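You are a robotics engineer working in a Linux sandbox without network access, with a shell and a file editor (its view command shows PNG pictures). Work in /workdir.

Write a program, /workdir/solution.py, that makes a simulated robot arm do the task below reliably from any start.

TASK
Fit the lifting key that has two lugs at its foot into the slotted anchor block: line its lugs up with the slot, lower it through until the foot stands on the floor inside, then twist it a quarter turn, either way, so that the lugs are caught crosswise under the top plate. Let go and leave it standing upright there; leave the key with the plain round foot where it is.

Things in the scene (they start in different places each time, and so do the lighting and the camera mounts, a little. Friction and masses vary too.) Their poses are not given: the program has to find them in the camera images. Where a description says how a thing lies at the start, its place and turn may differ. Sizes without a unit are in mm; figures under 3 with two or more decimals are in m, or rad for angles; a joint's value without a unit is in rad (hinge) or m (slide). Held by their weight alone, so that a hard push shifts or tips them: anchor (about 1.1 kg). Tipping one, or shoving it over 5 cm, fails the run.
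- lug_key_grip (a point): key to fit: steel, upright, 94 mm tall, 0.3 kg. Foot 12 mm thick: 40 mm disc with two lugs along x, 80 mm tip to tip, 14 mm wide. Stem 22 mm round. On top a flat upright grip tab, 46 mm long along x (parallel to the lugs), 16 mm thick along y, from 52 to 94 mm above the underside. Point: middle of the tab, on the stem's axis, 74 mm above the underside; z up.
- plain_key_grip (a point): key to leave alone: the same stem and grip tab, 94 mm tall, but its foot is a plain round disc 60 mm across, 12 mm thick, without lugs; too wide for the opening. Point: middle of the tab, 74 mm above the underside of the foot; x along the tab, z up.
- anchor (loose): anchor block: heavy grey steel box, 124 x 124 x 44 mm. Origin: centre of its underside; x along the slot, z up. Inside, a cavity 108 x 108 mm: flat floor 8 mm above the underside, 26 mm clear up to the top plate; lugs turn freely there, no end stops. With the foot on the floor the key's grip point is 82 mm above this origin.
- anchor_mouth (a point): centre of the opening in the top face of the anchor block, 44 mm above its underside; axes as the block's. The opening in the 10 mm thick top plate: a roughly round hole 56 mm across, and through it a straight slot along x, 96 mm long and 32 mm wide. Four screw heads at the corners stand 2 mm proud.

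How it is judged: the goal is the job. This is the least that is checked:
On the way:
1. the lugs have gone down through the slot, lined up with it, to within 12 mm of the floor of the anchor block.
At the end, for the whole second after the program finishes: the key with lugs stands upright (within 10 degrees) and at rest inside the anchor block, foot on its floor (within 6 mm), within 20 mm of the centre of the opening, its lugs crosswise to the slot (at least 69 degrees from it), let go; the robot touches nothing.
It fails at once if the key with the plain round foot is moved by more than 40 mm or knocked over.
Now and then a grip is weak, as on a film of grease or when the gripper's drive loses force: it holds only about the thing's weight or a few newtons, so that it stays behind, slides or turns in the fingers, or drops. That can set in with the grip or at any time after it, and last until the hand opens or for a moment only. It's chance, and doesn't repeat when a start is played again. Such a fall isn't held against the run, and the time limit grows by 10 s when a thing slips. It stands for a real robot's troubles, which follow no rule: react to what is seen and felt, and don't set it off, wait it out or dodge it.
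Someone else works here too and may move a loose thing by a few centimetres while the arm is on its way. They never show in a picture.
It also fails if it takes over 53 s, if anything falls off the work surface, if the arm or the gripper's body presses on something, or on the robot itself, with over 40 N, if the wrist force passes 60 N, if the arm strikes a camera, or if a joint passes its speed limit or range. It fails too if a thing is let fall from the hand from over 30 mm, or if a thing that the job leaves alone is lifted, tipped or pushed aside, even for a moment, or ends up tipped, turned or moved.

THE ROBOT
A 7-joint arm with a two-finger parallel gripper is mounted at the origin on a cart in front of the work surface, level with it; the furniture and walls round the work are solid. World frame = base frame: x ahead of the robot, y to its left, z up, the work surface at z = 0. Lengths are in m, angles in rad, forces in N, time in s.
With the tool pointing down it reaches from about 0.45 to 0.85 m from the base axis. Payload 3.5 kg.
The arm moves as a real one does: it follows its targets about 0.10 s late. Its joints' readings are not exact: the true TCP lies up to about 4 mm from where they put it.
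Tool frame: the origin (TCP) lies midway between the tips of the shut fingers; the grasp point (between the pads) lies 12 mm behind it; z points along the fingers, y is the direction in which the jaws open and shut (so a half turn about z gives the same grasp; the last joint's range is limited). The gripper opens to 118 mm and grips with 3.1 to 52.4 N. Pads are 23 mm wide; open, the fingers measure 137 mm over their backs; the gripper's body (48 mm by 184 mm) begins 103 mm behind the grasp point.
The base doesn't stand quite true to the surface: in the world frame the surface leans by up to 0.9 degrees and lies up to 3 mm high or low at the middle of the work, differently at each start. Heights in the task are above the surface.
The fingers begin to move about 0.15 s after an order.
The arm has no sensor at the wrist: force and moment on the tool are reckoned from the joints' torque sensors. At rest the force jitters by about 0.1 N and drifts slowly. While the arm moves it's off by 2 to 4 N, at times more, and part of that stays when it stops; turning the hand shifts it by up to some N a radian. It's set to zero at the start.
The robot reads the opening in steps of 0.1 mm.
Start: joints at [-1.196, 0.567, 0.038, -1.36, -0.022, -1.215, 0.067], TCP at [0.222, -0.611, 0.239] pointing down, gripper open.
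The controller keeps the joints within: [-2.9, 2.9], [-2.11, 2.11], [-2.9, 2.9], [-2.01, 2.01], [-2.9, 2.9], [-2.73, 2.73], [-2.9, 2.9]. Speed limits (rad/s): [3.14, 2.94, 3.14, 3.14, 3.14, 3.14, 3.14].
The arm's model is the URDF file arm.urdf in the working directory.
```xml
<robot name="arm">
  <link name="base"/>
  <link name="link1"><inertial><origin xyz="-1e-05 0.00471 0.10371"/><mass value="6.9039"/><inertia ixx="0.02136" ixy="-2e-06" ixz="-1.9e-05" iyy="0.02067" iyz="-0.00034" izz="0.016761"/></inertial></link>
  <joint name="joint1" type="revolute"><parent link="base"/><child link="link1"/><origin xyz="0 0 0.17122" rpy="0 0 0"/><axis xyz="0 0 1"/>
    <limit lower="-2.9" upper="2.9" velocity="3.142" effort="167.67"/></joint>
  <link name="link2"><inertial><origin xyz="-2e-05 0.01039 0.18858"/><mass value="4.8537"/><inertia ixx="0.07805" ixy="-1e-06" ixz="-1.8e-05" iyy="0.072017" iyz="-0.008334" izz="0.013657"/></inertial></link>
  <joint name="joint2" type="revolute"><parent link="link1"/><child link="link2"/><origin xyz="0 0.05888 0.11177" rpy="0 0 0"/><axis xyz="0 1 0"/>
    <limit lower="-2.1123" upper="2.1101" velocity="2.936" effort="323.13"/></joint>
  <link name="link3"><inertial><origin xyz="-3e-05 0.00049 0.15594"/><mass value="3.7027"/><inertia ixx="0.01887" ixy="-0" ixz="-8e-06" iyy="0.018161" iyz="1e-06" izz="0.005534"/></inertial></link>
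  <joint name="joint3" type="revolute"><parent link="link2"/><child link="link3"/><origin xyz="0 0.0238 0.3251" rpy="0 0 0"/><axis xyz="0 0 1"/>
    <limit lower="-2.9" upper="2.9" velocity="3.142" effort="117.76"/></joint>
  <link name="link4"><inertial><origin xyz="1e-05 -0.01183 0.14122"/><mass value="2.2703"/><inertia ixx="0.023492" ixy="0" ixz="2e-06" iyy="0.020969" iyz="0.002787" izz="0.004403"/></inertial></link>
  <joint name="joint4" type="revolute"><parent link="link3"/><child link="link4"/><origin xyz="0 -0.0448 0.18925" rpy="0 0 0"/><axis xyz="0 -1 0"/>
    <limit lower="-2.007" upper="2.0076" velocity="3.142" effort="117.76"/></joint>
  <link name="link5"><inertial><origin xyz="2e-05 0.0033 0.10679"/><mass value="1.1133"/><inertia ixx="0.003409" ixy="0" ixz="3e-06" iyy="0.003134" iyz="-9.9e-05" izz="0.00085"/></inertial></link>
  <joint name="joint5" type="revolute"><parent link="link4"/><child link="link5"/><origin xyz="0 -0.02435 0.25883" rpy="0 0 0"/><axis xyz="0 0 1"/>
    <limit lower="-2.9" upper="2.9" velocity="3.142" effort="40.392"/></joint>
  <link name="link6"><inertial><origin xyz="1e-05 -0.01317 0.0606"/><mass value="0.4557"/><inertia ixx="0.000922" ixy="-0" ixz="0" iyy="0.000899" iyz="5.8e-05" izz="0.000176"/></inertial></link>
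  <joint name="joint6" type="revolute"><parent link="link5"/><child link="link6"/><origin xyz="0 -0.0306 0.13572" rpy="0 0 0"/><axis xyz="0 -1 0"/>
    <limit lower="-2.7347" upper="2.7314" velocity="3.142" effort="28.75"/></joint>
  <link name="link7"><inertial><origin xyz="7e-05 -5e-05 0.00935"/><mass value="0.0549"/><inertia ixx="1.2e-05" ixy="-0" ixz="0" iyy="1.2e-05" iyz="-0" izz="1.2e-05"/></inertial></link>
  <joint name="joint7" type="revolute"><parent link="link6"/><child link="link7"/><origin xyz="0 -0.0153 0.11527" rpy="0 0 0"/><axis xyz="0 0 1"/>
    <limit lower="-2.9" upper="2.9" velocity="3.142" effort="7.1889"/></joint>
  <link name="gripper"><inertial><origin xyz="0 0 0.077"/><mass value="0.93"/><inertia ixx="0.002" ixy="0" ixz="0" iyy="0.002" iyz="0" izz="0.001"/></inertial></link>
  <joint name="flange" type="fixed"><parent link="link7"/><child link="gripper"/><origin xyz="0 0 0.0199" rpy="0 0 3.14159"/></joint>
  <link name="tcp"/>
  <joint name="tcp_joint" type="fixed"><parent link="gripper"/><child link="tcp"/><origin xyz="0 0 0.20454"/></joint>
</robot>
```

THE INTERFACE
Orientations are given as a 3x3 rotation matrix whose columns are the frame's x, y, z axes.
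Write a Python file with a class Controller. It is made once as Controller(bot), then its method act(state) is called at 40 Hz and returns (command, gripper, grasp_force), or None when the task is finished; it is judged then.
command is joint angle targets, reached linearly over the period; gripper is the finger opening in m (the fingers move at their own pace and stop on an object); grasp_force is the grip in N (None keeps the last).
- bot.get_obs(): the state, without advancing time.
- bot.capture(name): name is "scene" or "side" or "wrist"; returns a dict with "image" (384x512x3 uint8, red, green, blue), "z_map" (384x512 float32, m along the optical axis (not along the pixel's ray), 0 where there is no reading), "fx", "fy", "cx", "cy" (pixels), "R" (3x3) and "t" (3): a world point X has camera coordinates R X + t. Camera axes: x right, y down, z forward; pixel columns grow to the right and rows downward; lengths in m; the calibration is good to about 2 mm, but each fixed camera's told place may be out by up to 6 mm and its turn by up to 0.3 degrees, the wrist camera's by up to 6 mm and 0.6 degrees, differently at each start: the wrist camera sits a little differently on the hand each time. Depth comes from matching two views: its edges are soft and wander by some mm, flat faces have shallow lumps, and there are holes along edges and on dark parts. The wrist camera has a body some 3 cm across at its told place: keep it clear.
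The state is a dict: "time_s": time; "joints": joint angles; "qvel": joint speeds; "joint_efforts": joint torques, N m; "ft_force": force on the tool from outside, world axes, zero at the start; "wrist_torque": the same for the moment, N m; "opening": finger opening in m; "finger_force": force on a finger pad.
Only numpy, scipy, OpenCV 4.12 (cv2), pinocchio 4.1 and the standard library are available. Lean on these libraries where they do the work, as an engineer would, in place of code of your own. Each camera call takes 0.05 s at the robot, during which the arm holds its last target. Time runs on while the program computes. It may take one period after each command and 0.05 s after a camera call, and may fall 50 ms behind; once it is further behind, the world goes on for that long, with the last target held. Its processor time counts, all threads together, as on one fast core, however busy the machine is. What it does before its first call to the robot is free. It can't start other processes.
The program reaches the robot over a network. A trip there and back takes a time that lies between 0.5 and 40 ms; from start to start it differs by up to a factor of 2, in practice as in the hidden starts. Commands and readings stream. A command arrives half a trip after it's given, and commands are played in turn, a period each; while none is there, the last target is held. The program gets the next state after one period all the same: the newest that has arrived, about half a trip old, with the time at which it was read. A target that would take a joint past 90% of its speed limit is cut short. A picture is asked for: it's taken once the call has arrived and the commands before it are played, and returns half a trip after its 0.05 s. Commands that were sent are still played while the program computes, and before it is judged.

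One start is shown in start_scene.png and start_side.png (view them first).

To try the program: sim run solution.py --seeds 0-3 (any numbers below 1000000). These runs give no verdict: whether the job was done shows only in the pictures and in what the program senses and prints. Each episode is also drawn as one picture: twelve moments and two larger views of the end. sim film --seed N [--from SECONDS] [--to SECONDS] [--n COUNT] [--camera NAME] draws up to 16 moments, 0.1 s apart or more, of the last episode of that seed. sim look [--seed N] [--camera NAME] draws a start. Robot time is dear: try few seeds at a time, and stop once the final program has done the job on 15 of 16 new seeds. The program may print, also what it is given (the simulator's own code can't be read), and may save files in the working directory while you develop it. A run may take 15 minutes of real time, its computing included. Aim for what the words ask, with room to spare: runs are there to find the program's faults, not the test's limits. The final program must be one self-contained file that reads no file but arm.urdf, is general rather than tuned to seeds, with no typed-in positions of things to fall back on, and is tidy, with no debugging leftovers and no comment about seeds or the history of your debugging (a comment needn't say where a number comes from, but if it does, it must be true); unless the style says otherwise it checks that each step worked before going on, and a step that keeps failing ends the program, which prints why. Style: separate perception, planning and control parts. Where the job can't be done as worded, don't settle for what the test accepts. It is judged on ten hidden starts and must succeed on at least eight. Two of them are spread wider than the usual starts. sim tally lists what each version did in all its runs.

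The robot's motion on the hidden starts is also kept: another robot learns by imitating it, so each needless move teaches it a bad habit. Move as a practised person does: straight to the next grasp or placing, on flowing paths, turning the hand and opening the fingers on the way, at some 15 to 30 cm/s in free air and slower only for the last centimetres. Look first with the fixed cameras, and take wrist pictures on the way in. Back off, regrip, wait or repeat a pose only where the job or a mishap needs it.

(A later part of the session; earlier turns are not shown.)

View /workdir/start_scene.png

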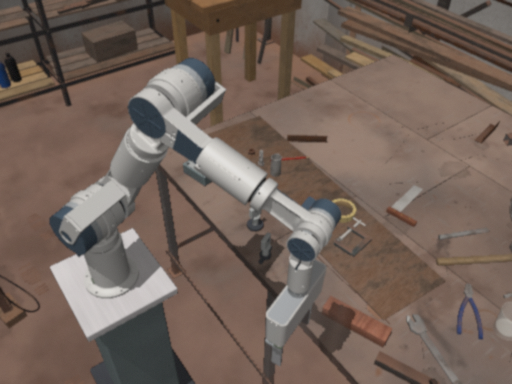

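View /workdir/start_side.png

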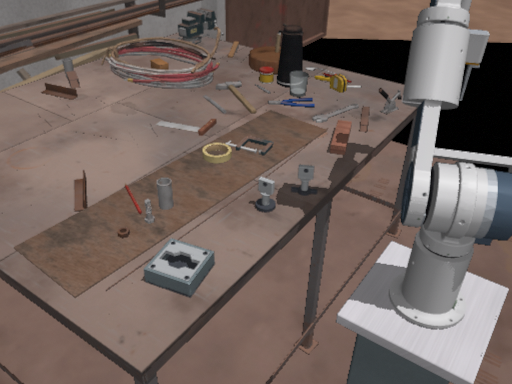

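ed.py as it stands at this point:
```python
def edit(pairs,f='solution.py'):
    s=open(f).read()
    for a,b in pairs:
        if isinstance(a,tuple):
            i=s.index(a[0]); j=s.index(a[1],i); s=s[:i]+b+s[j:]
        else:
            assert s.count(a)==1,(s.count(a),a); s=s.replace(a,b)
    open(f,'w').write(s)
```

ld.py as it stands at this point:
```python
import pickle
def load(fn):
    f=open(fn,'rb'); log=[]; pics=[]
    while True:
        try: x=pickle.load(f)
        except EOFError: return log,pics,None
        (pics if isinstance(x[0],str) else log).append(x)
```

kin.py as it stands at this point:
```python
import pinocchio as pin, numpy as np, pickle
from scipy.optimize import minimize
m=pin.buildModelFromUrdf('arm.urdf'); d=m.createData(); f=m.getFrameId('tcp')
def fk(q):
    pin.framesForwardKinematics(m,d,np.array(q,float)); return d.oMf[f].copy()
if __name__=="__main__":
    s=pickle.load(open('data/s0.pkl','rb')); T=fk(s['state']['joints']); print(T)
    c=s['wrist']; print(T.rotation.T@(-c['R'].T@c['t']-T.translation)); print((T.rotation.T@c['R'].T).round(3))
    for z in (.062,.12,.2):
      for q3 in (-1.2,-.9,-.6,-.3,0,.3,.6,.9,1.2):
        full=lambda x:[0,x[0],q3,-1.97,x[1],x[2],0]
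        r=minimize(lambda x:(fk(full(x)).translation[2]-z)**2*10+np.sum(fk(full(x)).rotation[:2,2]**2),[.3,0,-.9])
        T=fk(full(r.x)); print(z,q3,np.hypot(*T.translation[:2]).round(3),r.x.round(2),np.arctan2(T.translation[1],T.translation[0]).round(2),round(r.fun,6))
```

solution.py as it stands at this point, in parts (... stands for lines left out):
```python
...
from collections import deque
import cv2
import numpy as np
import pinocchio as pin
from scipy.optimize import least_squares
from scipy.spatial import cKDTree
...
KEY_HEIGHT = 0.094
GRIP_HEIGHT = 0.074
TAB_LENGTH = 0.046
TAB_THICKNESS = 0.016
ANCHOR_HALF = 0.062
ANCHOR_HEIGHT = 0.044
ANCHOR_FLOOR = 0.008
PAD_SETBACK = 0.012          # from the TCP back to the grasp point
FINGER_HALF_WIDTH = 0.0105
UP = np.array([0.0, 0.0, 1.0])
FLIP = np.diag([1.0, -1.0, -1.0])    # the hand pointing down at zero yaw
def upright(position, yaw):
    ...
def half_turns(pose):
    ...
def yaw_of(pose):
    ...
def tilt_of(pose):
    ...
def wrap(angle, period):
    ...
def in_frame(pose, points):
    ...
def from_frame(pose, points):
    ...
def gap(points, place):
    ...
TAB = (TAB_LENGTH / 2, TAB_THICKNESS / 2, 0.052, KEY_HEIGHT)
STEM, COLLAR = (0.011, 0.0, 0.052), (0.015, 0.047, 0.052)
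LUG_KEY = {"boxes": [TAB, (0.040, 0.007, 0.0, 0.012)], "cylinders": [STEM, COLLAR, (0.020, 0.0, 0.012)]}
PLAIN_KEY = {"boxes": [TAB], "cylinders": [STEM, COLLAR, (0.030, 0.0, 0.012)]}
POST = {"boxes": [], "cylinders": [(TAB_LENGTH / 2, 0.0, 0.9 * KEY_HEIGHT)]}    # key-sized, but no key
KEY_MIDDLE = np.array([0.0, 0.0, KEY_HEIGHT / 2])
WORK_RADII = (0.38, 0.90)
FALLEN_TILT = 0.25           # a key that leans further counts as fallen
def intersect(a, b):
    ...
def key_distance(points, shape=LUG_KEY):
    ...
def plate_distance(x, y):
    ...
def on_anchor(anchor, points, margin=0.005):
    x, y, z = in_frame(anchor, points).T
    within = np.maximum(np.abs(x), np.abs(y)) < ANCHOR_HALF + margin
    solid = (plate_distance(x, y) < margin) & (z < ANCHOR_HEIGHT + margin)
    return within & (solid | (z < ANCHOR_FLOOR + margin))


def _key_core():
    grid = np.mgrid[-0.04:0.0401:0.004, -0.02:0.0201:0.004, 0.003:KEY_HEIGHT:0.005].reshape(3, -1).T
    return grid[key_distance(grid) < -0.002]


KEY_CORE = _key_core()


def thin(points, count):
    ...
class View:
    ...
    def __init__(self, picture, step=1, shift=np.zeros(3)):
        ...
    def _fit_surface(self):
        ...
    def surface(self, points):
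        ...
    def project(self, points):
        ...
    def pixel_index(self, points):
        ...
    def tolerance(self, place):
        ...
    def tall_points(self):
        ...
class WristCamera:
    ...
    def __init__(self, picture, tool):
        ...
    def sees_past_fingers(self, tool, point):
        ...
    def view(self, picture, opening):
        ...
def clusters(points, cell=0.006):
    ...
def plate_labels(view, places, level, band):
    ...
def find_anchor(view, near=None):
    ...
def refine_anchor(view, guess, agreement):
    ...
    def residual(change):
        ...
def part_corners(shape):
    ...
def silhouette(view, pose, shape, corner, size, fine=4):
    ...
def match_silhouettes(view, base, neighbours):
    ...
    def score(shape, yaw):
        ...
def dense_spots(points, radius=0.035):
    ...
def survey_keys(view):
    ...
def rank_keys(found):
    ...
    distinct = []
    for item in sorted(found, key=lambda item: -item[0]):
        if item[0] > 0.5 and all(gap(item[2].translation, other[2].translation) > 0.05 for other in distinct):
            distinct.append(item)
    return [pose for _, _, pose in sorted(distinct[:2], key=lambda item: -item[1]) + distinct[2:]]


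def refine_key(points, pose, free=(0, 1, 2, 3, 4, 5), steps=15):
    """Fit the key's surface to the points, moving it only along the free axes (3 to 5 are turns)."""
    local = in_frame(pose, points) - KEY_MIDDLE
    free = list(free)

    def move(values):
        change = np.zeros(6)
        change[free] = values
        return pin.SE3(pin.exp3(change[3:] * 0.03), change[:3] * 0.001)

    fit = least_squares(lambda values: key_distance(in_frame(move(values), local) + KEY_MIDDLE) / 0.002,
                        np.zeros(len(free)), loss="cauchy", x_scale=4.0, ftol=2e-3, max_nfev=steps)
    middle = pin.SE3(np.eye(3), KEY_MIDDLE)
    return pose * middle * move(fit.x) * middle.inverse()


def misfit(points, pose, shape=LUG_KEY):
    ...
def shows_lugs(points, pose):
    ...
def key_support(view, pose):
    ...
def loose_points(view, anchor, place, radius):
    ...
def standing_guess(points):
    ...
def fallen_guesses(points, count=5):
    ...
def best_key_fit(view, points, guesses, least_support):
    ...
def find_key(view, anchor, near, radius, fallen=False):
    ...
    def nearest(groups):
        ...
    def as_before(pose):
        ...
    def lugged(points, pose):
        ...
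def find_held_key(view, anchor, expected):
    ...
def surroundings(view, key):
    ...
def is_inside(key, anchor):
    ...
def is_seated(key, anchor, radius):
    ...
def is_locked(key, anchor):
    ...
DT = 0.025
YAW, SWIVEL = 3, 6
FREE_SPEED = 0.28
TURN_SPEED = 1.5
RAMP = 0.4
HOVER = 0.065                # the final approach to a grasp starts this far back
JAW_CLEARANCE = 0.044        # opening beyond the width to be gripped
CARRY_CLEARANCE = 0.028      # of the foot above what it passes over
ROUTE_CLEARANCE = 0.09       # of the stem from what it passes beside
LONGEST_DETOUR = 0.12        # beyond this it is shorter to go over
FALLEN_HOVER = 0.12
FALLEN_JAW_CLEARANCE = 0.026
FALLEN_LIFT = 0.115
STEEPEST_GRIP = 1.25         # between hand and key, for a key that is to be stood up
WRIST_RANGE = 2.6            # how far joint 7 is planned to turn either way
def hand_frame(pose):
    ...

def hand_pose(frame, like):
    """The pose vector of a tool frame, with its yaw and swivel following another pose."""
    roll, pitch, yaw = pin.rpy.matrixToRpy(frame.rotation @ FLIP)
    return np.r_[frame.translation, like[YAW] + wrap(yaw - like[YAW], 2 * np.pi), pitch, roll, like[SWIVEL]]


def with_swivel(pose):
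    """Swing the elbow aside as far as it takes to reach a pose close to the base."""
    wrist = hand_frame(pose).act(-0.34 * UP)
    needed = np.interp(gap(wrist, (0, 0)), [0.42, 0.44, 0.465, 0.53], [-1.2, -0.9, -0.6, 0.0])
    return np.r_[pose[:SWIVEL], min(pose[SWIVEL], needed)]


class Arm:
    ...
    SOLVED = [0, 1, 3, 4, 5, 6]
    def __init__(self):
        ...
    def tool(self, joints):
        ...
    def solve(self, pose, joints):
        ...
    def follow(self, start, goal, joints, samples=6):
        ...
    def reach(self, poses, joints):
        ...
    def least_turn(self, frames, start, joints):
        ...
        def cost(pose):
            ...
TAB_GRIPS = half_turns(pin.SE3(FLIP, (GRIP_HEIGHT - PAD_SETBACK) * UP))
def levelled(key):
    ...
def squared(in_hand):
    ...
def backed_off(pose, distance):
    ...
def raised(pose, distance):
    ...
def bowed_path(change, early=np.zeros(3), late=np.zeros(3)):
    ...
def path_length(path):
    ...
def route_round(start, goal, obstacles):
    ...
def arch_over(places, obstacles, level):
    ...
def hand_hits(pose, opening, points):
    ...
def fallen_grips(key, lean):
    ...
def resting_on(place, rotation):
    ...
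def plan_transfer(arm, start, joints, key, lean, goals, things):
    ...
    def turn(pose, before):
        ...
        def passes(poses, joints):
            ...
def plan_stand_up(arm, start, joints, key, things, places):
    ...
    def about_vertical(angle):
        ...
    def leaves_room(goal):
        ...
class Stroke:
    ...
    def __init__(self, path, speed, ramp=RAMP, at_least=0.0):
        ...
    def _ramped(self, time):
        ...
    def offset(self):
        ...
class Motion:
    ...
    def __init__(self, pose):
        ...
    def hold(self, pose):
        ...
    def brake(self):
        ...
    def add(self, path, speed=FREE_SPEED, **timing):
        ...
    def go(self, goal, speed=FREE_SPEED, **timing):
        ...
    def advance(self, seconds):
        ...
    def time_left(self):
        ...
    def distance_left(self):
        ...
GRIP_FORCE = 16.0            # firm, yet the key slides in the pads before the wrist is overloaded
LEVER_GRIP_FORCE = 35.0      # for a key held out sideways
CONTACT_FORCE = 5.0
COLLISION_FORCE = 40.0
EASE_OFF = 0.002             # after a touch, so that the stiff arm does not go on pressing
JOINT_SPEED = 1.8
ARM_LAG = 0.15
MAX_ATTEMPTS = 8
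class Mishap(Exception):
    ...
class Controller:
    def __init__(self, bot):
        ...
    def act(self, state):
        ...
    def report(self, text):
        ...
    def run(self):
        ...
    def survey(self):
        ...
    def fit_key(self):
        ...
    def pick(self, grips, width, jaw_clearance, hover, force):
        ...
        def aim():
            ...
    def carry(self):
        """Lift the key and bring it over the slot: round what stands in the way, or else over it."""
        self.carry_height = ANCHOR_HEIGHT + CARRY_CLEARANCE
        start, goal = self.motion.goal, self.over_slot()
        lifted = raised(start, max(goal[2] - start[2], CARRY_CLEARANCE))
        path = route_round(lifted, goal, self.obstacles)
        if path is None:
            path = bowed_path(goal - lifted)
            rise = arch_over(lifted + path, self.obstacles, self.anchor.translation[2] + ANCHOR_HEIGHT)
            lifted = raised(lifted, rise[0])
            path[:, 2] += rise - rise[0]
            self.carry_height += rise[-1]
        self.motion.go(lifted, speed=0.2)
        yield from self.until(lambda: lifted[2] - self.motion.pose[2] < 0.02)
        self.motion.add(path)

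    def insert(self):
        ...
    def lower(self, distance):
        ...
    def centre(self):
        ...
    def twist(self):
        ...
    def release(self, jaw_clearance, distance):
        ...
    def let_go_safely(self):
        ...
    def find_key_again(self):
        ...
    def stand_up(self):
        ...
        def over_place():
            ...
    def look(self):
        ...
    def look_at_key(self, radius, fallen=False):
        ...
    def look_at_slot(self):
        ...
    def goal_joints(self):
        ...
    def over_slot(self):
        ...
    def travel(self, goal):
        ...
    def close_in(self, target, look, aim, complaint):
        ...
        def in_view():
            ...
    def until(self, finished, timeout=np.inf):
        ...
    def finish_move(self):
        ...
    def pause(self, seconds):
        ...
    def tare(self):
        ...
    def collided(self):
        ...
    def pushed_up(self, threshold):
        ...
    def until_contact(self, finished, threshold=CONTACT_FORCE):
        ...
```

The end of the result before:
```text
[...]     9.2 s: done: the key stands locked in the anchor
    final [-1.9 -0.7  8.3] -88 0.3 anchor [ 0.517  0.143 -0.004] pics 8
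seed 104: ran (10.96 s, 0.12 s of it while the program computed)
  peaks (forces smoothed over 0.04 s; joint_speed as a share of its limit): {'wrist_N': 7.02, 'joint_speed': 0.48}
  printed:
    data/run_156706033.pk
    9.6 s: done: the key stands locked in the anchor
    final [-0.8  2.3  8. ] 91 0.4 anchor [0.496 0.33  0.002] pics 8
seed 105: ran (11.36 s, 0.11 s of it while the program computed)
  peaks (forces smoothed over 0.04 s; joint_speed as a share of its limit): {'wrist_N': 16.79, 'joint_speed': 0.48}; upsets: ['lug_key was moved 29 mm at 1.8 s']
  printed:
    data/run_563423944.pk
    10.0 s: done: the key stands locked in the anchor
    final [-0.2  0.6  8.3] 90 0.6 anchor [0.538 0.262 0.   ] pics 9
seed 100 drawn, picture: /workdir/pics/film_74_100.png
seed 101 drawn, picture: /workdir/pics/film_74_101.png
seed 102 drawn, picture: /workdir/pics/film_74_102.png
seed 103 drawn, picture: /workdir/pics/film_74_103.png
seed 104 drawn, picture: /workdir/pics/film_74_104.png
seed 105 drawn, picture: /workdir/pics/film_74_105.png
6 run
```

```bash
cd /workdir; python3 - <<'E'
from ed import edit
edit([
(("def with_swivel","class Arm"),'''def swivel_for(radius):
    """How far the elbow must swing aside for the wrist to come this close to the base at grasping height."""
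    return np.interp(radius, [0.42, 0.44, 0.465, 0.53], [-1.2, -0.9, -0.6, 0.0])


def with_swivel(pose):
    wrist = hand_frame(pose).act(-0.34 * UP)
    return np.r_[pose[:SWIVEL], min(pose[SWIVEL], swivel_for(gap(wrist, (0, 0))))]


def with_swivel_along(start, path):
    """The path, with the elbow swung further where it passes closer to the base than its ends."""
    poses = start + path
    lacking = swivel_for(gap(poses, (0, 0)) + 0.3 * (poses[:, 2] - 0.06)) - poses[:, SWIVEL]
    share = np.minimum(np.arange(len(path)) / max(np.argmin(lacking), 15), 1.0)
    return path + np.outer(min(lacking.min(), 0.0) * np.sin(share * np.pi / 2), np.eye(7)[SWIVEL])


'''),
("        self.motion.add(path)\n","        self.motion.add(with_swivel_along(lifted, path))\n"),
("def refine_key(points, pose, free=(0, 1, 2, 3, 4, 5), steps=15):","def refine_key(points, pose, free=(0, 1, 2, 3, 4, 5)):"),
("max_nfev=steps","max_nfev=15"),
("def _key_core():\n",'def _key_core():\n    """Points spread through the inside of the lugged key."""\n'),
])
E
cat > t6.py <<'E'
import numpy as np,pickle; from solution import *
arm=Arm(); q0=np.array([-1.196,.567,.038,-1.36,-.022,-1.215,.067]); p0=hand_pose(arm.tool(q0),np.r_[np.zeros(6),q0[2]]); rng=np.random.default_rng(0); W=[]
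for n in range(300):
    k=upright([rng.uniform(.41,.65),rng.uniform(-.48,.1),0],rng.uniform(-3,3)); a=upright([rng.uniform(.44,.65),rng.uniform(0,.5),0],rng.uniform(-3,3))
    q=q0; Q=[]
    def go(ps):
        global q
        for p in ps: q=arm.solve(p,q); Q.append(q)
    g=arm.least_turn([k*x for x in TAB_GRIPS],p0,q); h=raised(g,HOVER); go(p0+bowed_path(h-p0,late=.06*UP)); go(np.linspace(h,g,5))
    ih=hand_frame(g).actInv(k); o=arm.least_turn([x*ih.inverse() for x in half_turns(a*upright(.072*UP,0))],g,q); l=raised(g,.072); go(np.linspace(g,l,5))
    p=with_swivel_along(l,bowed_path(o-l)); go(l+p); e=(l+p)[-1]; go(np.linspace(e,raised(e,-.064),5))
    W.append(np.r_[np.abs(Q).max(0),np.abs(Q)[:,5].min(),k.translation[:2],a.translation[:2]])
W=np.array(W); np.set_printoptions(suppress=True,precision=2); print(W.max(0)[:7],W[:,7].min()); print(W[np.argsort(-W[:,3])[:5]])
E
OMP_NUM_THREADS=1 python3 t6.py
cat > sp.py <<'E'
import sys,cv2,numpy as np; from ld import load; from kin import fk
ims=[]
for fn in sys.argv[1:]:
    log,pics,_=load(fn); t=np.array([l[0]['time_s'] for l in log]); P=np.array([fk(l[0]['joints']).translation for l in log]); k=np.r_[True,np.diff(t)>1e-3]; t,P=t[k],P[k]
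    v=np.linalg.norm(np.diff(P,axis=0),axis=1)/np.diff(t); im=np.full((220,1100,3),255,np.uint8)
    for y in(0,.1,.2,.3): cv2.line(im,(0,int(210-y*550)),(1100,int(210-y*550)),(210,210,210))
    for y,c,tt in((v,(255,0,0),t[1:]),(P[:,2],(0,160,0),t),(np.array([l[0]['opening'] for l in log])[k],(0,0,255),t)): cv2.polylines(im,[np.c_[tt*100,210-y*550].astype(np.int32)],0,c)
    for p in pics: cv2.circle(im,(int(p[1]['time_s']*100),8),3,(0,0,0),-1)
    ims.append(im)
cv2.imwrite('h.png',np.vstack(ims))
E
python3 sp.py data/run_*.pk
```

View /workdir/h.png

```text
[1.27 1.36 1.2  2.   1.18 1.54 2.81] 0.6595697492719994
[[1.25 1.15 1.07 2.   1.07 1.28 1.6  0.87 0.42 0.09 0.47 0.42]
 [1.2  1.   0.74 2.   0.74 1.21 1.6  0.76 0.45 0.08 0.61 0.24]
 [1.2  0.99 0.65 1.99 0.65 1.21 1.14 0.73 0.45 0.08 0.54 0.41]
 [1.2  0.64 0.15 1.99 0.14 1.21 0.76 0.66 0.5  0.1  0.47 0.29]
 [1.2  0.67 0.19 1.99 0.18 1.21 2.34 0.66 0.5  0.09 0.5  0.27]]
```

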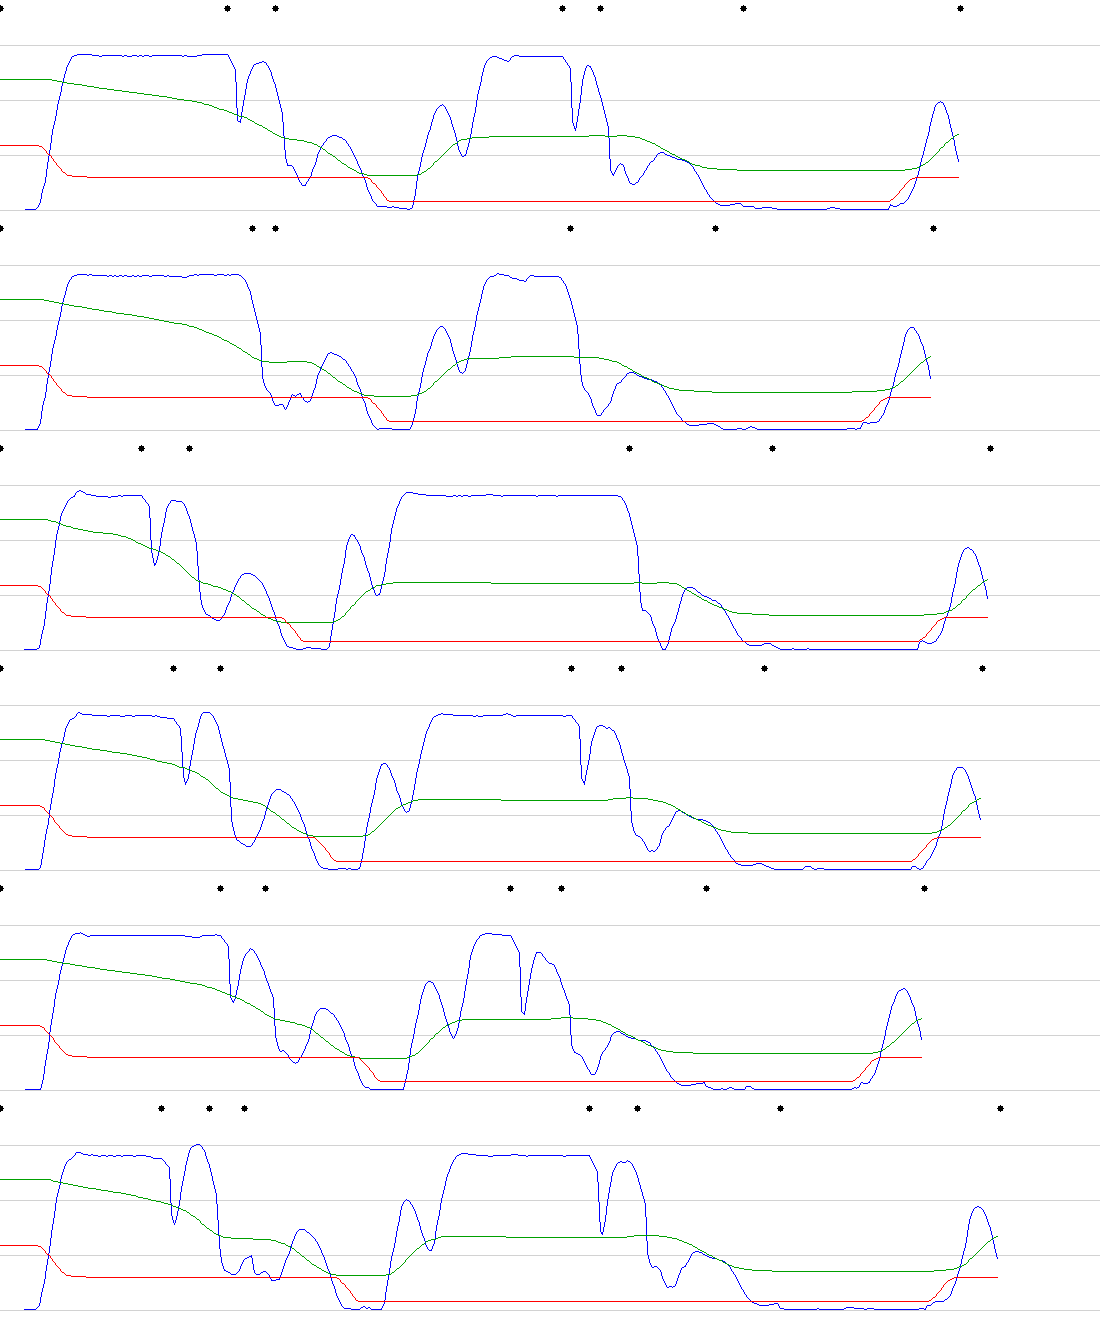

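```bash
cd /workdir; sim run solution.py --seeds 500-507 | grep -v drawn | cut -c1-190; sim run solution.py --seeds 508-515 | grep -v drawn | cut -c1-190
python3 - <<'E'
import cv2,glob,numpy as np
ims=[]
for s in range(500,516):
    im=cv2.imread(glob.glob(f'pics/film_*_{s}.png')[0])[675:]; im=cv2.resize(im,None,fx=.55,fy=.55,interpolation=cv2.INTER_AREA); cv2.putText(im,str(s),(5,40),0,.8,(0,255,255),2); ims.append(im)
ims+=[ims[0]*0]*2
cv2.imwrite('h.png',np.vstack([np.hstack(ims[i:i+3]) for i in range(0,18,3)]))
E
```

View /workdir/h.png

```text
seed 500: ran (13.88 s, 0.11 s of it while the program computed)
  peaks (forces smoothed over 0.04 s; joint_speed as a share of its limit): {'wrist_N': 14.66, 'joint_speed': 0.56}; upsets: ['lug_key was moved 22 mm at 2.7 s']
  printed:
    5.2 s: the key slipped out of the fingers
    12.5 s: done: the key stands locked in the anchor
seed 501: ran (11.18 s, 0.11 s of it while the program computed)
  peaks (forces smoothed over 0.04 s; joint_speed as a share of its limit): {'wrist_N': 11.55, 'joint_speed': 0.48}
  printed:
    9.8 s: done: the key stands locked in the anchor
seed 502: ran (11.35 s, 0.12 s of it while the program computed)
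  peaks (forces smoothed over 0.04 s; joint_speed as a share of its limit): {'wrist_N': 13.57, 'joint_speed': 0.48}; upsets: ['lug_key was moved 20 mm at 1.6 s']
  printed:
    10.0 s: done: the key stands locked in the anchor
seed 503: ran (10.55 s, 0.12 s of it while the program computed)
  peaks (forces smoothed over 0.04 s; joint_speed as a share of its limit): {'wrist_N': 20.16, 'joint_speed': 0.48}
  printed:
    9.2 s: done: the key stands locked in the anchor
seed 504: ran (10.33 s, 0.1 s of it while the program computed)
  peaks (forces smoothed over 0.04 s; joint_speed as a share of its limit): {'wrist_N': 22.04, 'joint_speed': 0.48}
  printed:
    9.0 s: done: the key stands locked in the anchor
seed 505: ran (10.54 s, 0.1 s of it while the program computed)
  peaks (forces smoothed over 0.04 s; joint_speed as a share of its limit): {'wrist_N': 15.55, 'joint_speed': 0.48}
  printed:
    9.2 s: done: the key stands locked in the anchor
seed 506: ran (10.96 s, 0.12 s of it while the program computed)
  peaks (forces smoothed over 0.04 s; joint_speed as a share of its limit): {'wrist_N': 18.39, 'joint_speed': 0.48}; upsets: ['lug_key was moved 34 mm at 1.6 s']
  printed:
    9.6 s: done: the key stands locked in the anchor
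seed 507: ran (10.25 s, 0.1 s of it while the program computed)
  peaks (forces smoothed over 0.04 s; joint_speed as a share of its limit): {'wrist_N': 19.81, 'joint_speed': 0.48}
  printed:
    8.9 s: done: the key stands locked in the anchor
8 run
seed 508: ran (11.3 s, 0.12 s of it while the program computed)
  peaks (forces smoothed over 0.04 s; joint_speed as a share of its limit): {'wrist_N': 24.64, 'joint_speed': 0.48}; upsets: ['lug_key was moved 34 mm at 1.8 s']
  printed:
    9.9 s: done: the key stands locked in the anchor
seed 509: ran (11.27 s, 0.12 s of it while the program computed)
  peaks (forces smoothed over 0.04 s; joint_speed as a share of its limit): {'wrist_N': 17.56, 'joint_speed': 0.48}
  printed:
    9.9 s: done: the key stands locked in the anchor
seed 510: ran (11.17 s, 0.11 s of it while the program computed)
  peaks (forces smoothed over 0.04 s; joint_speed as a share of its limit): {'wrist_N': 9.43, 'joint_speed': 0.48}
  printed:
    9.8 s: done: the key stands locked in the anchor
seed 511: ran (10.52 s, 0.11 s of it while the program computed)
  peaks (forces smoothed over 0.04 s; joint_speed as a share of its limit): {'wrist_N': 14.51, 'joint_speed': 0.49}
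  printed:
    9.2 s: done: the key stands locked in the anchor
seed 512: ran (11.06 s, 0.11 s of it while the program computed)
  peaks (forces smoothed over 0.04 s; joint_speed as a share of its limit): {'wrist_N': 14.31, 'joint_speed': 0.48}
  printed:
    9.7 s: done: the key stands locked in the anchor
seed 513: ran (10.32 s, 0.1 s of it while the program computed)
  peaks (forces smoothed over 0.04 s; joint_speed as a share of its limit): {'wrist_N': 20.51, 'joint_speed': 0.48}; upsets: ['lug_key was moved 31 mm at 1.7 s']
  printed:
    9.0 s: done: the key stands locked in the anchor
seed 514: ran (11.37 s, 0.1 s of it while the program computed)
  peaks (forces smoothed over 0.04 s; joint_speed as a share of its limit): {'wrist_N': 14.44, 'joint_speed': 0.48}
  printed:
    10.0 s: done: the key stands locked in the anchor
seed 515: ran (10.97 s, 0.1 s of it while the program computed)
  peaks (forces smoothed over 0.04 s; joint_speed as a share of its limit): {'wrist_N': 10.71, 'joint_speed': 0.48}
  printed:
    9.6 s: done: the key stands locked in the anchor
8 run
```

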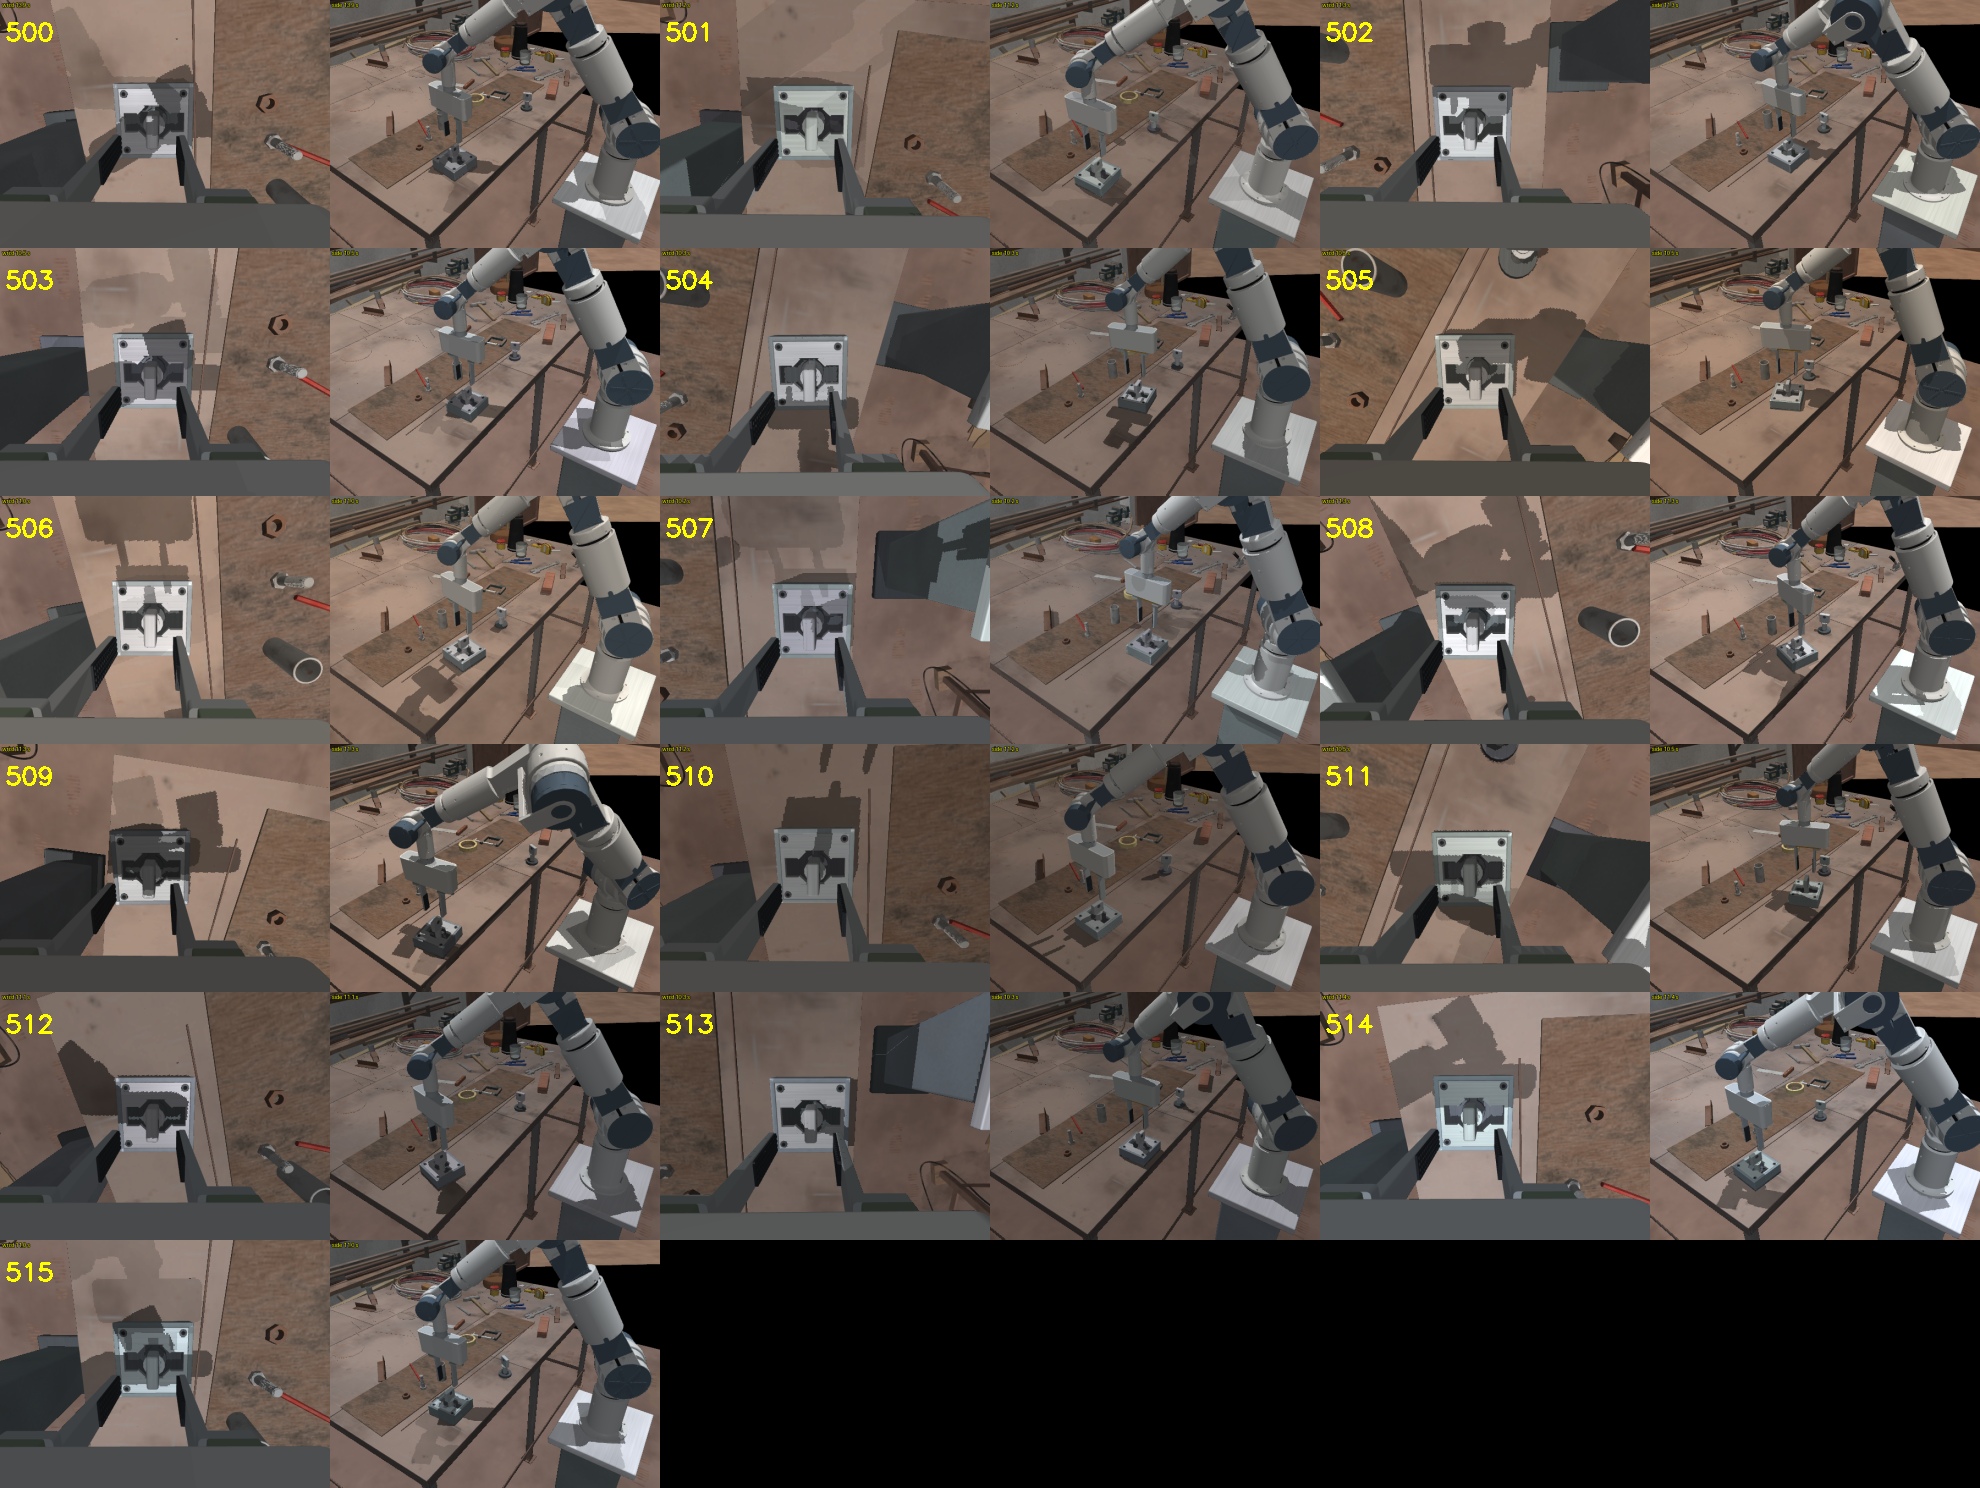

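```bash
cd /workdir; sim tally solution.py | tail -8; mkdir -p /tmp/dev; for f in *.py *.txt *.sh a.png h.png *_all.png data __pycache__; do [ "$f" != solution.py ] && mv "$f" /tmp/dev/; done; ls; grep -niE 'seed|debug|pickle|open\(' solution.py
```

```text
version 6, grab.py: 28 runs, on seeds 8-35; peak wrist force 0 N, highest fall 0 mm, largest shift of a thing to be left alone 0 mm
version 7, dev.py: 4 runs, on seeds 8,12-13,16; peak wrist force 15 N, highest fall 50 mm, largest shift of a thing to be left alone 0 mm
version 8, dev.py: 5 runs, on seeds 14-16,25,31; peak wrist force 19 N, highest fall 43 mm, largest shift of a thing to be left alone 2 mm
version 9, dev.py: 2 runs, on seeds 22,27; peak wrist force 33 N, highest fall 6 mm, largest shift of a thing to be left alone 0 mm
version 10, dev.py: 2 runs, on seeds 20-21; peak wrist force 6 N, highest fall 0 mm, largest shift of a thing to be left alone 0 mm
version 11, dev.py: 6 runs, on seeds 17,23-24,28-29,31; peak wrist force 33 N, highest fall 37 mm, largest shift of a thing to be left alone 16 mm
version 12, dev.py: 6 runs, on seeds 100-105; peak wrist force 21 N, highest fall 0 mm, largest shift of a thing to be left alone 0 mm
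version 13, solution.py as it stands: 16 runs, on seeds 500-515; peak wrist force 25 N, highest fall 19 mm, largest shift of a thing to be left alone 0 mm
arm.urdf
pics
solution.py
start_scene.png
start_side.png
mv: cannot stat '__pycache__': No such file or directory
```

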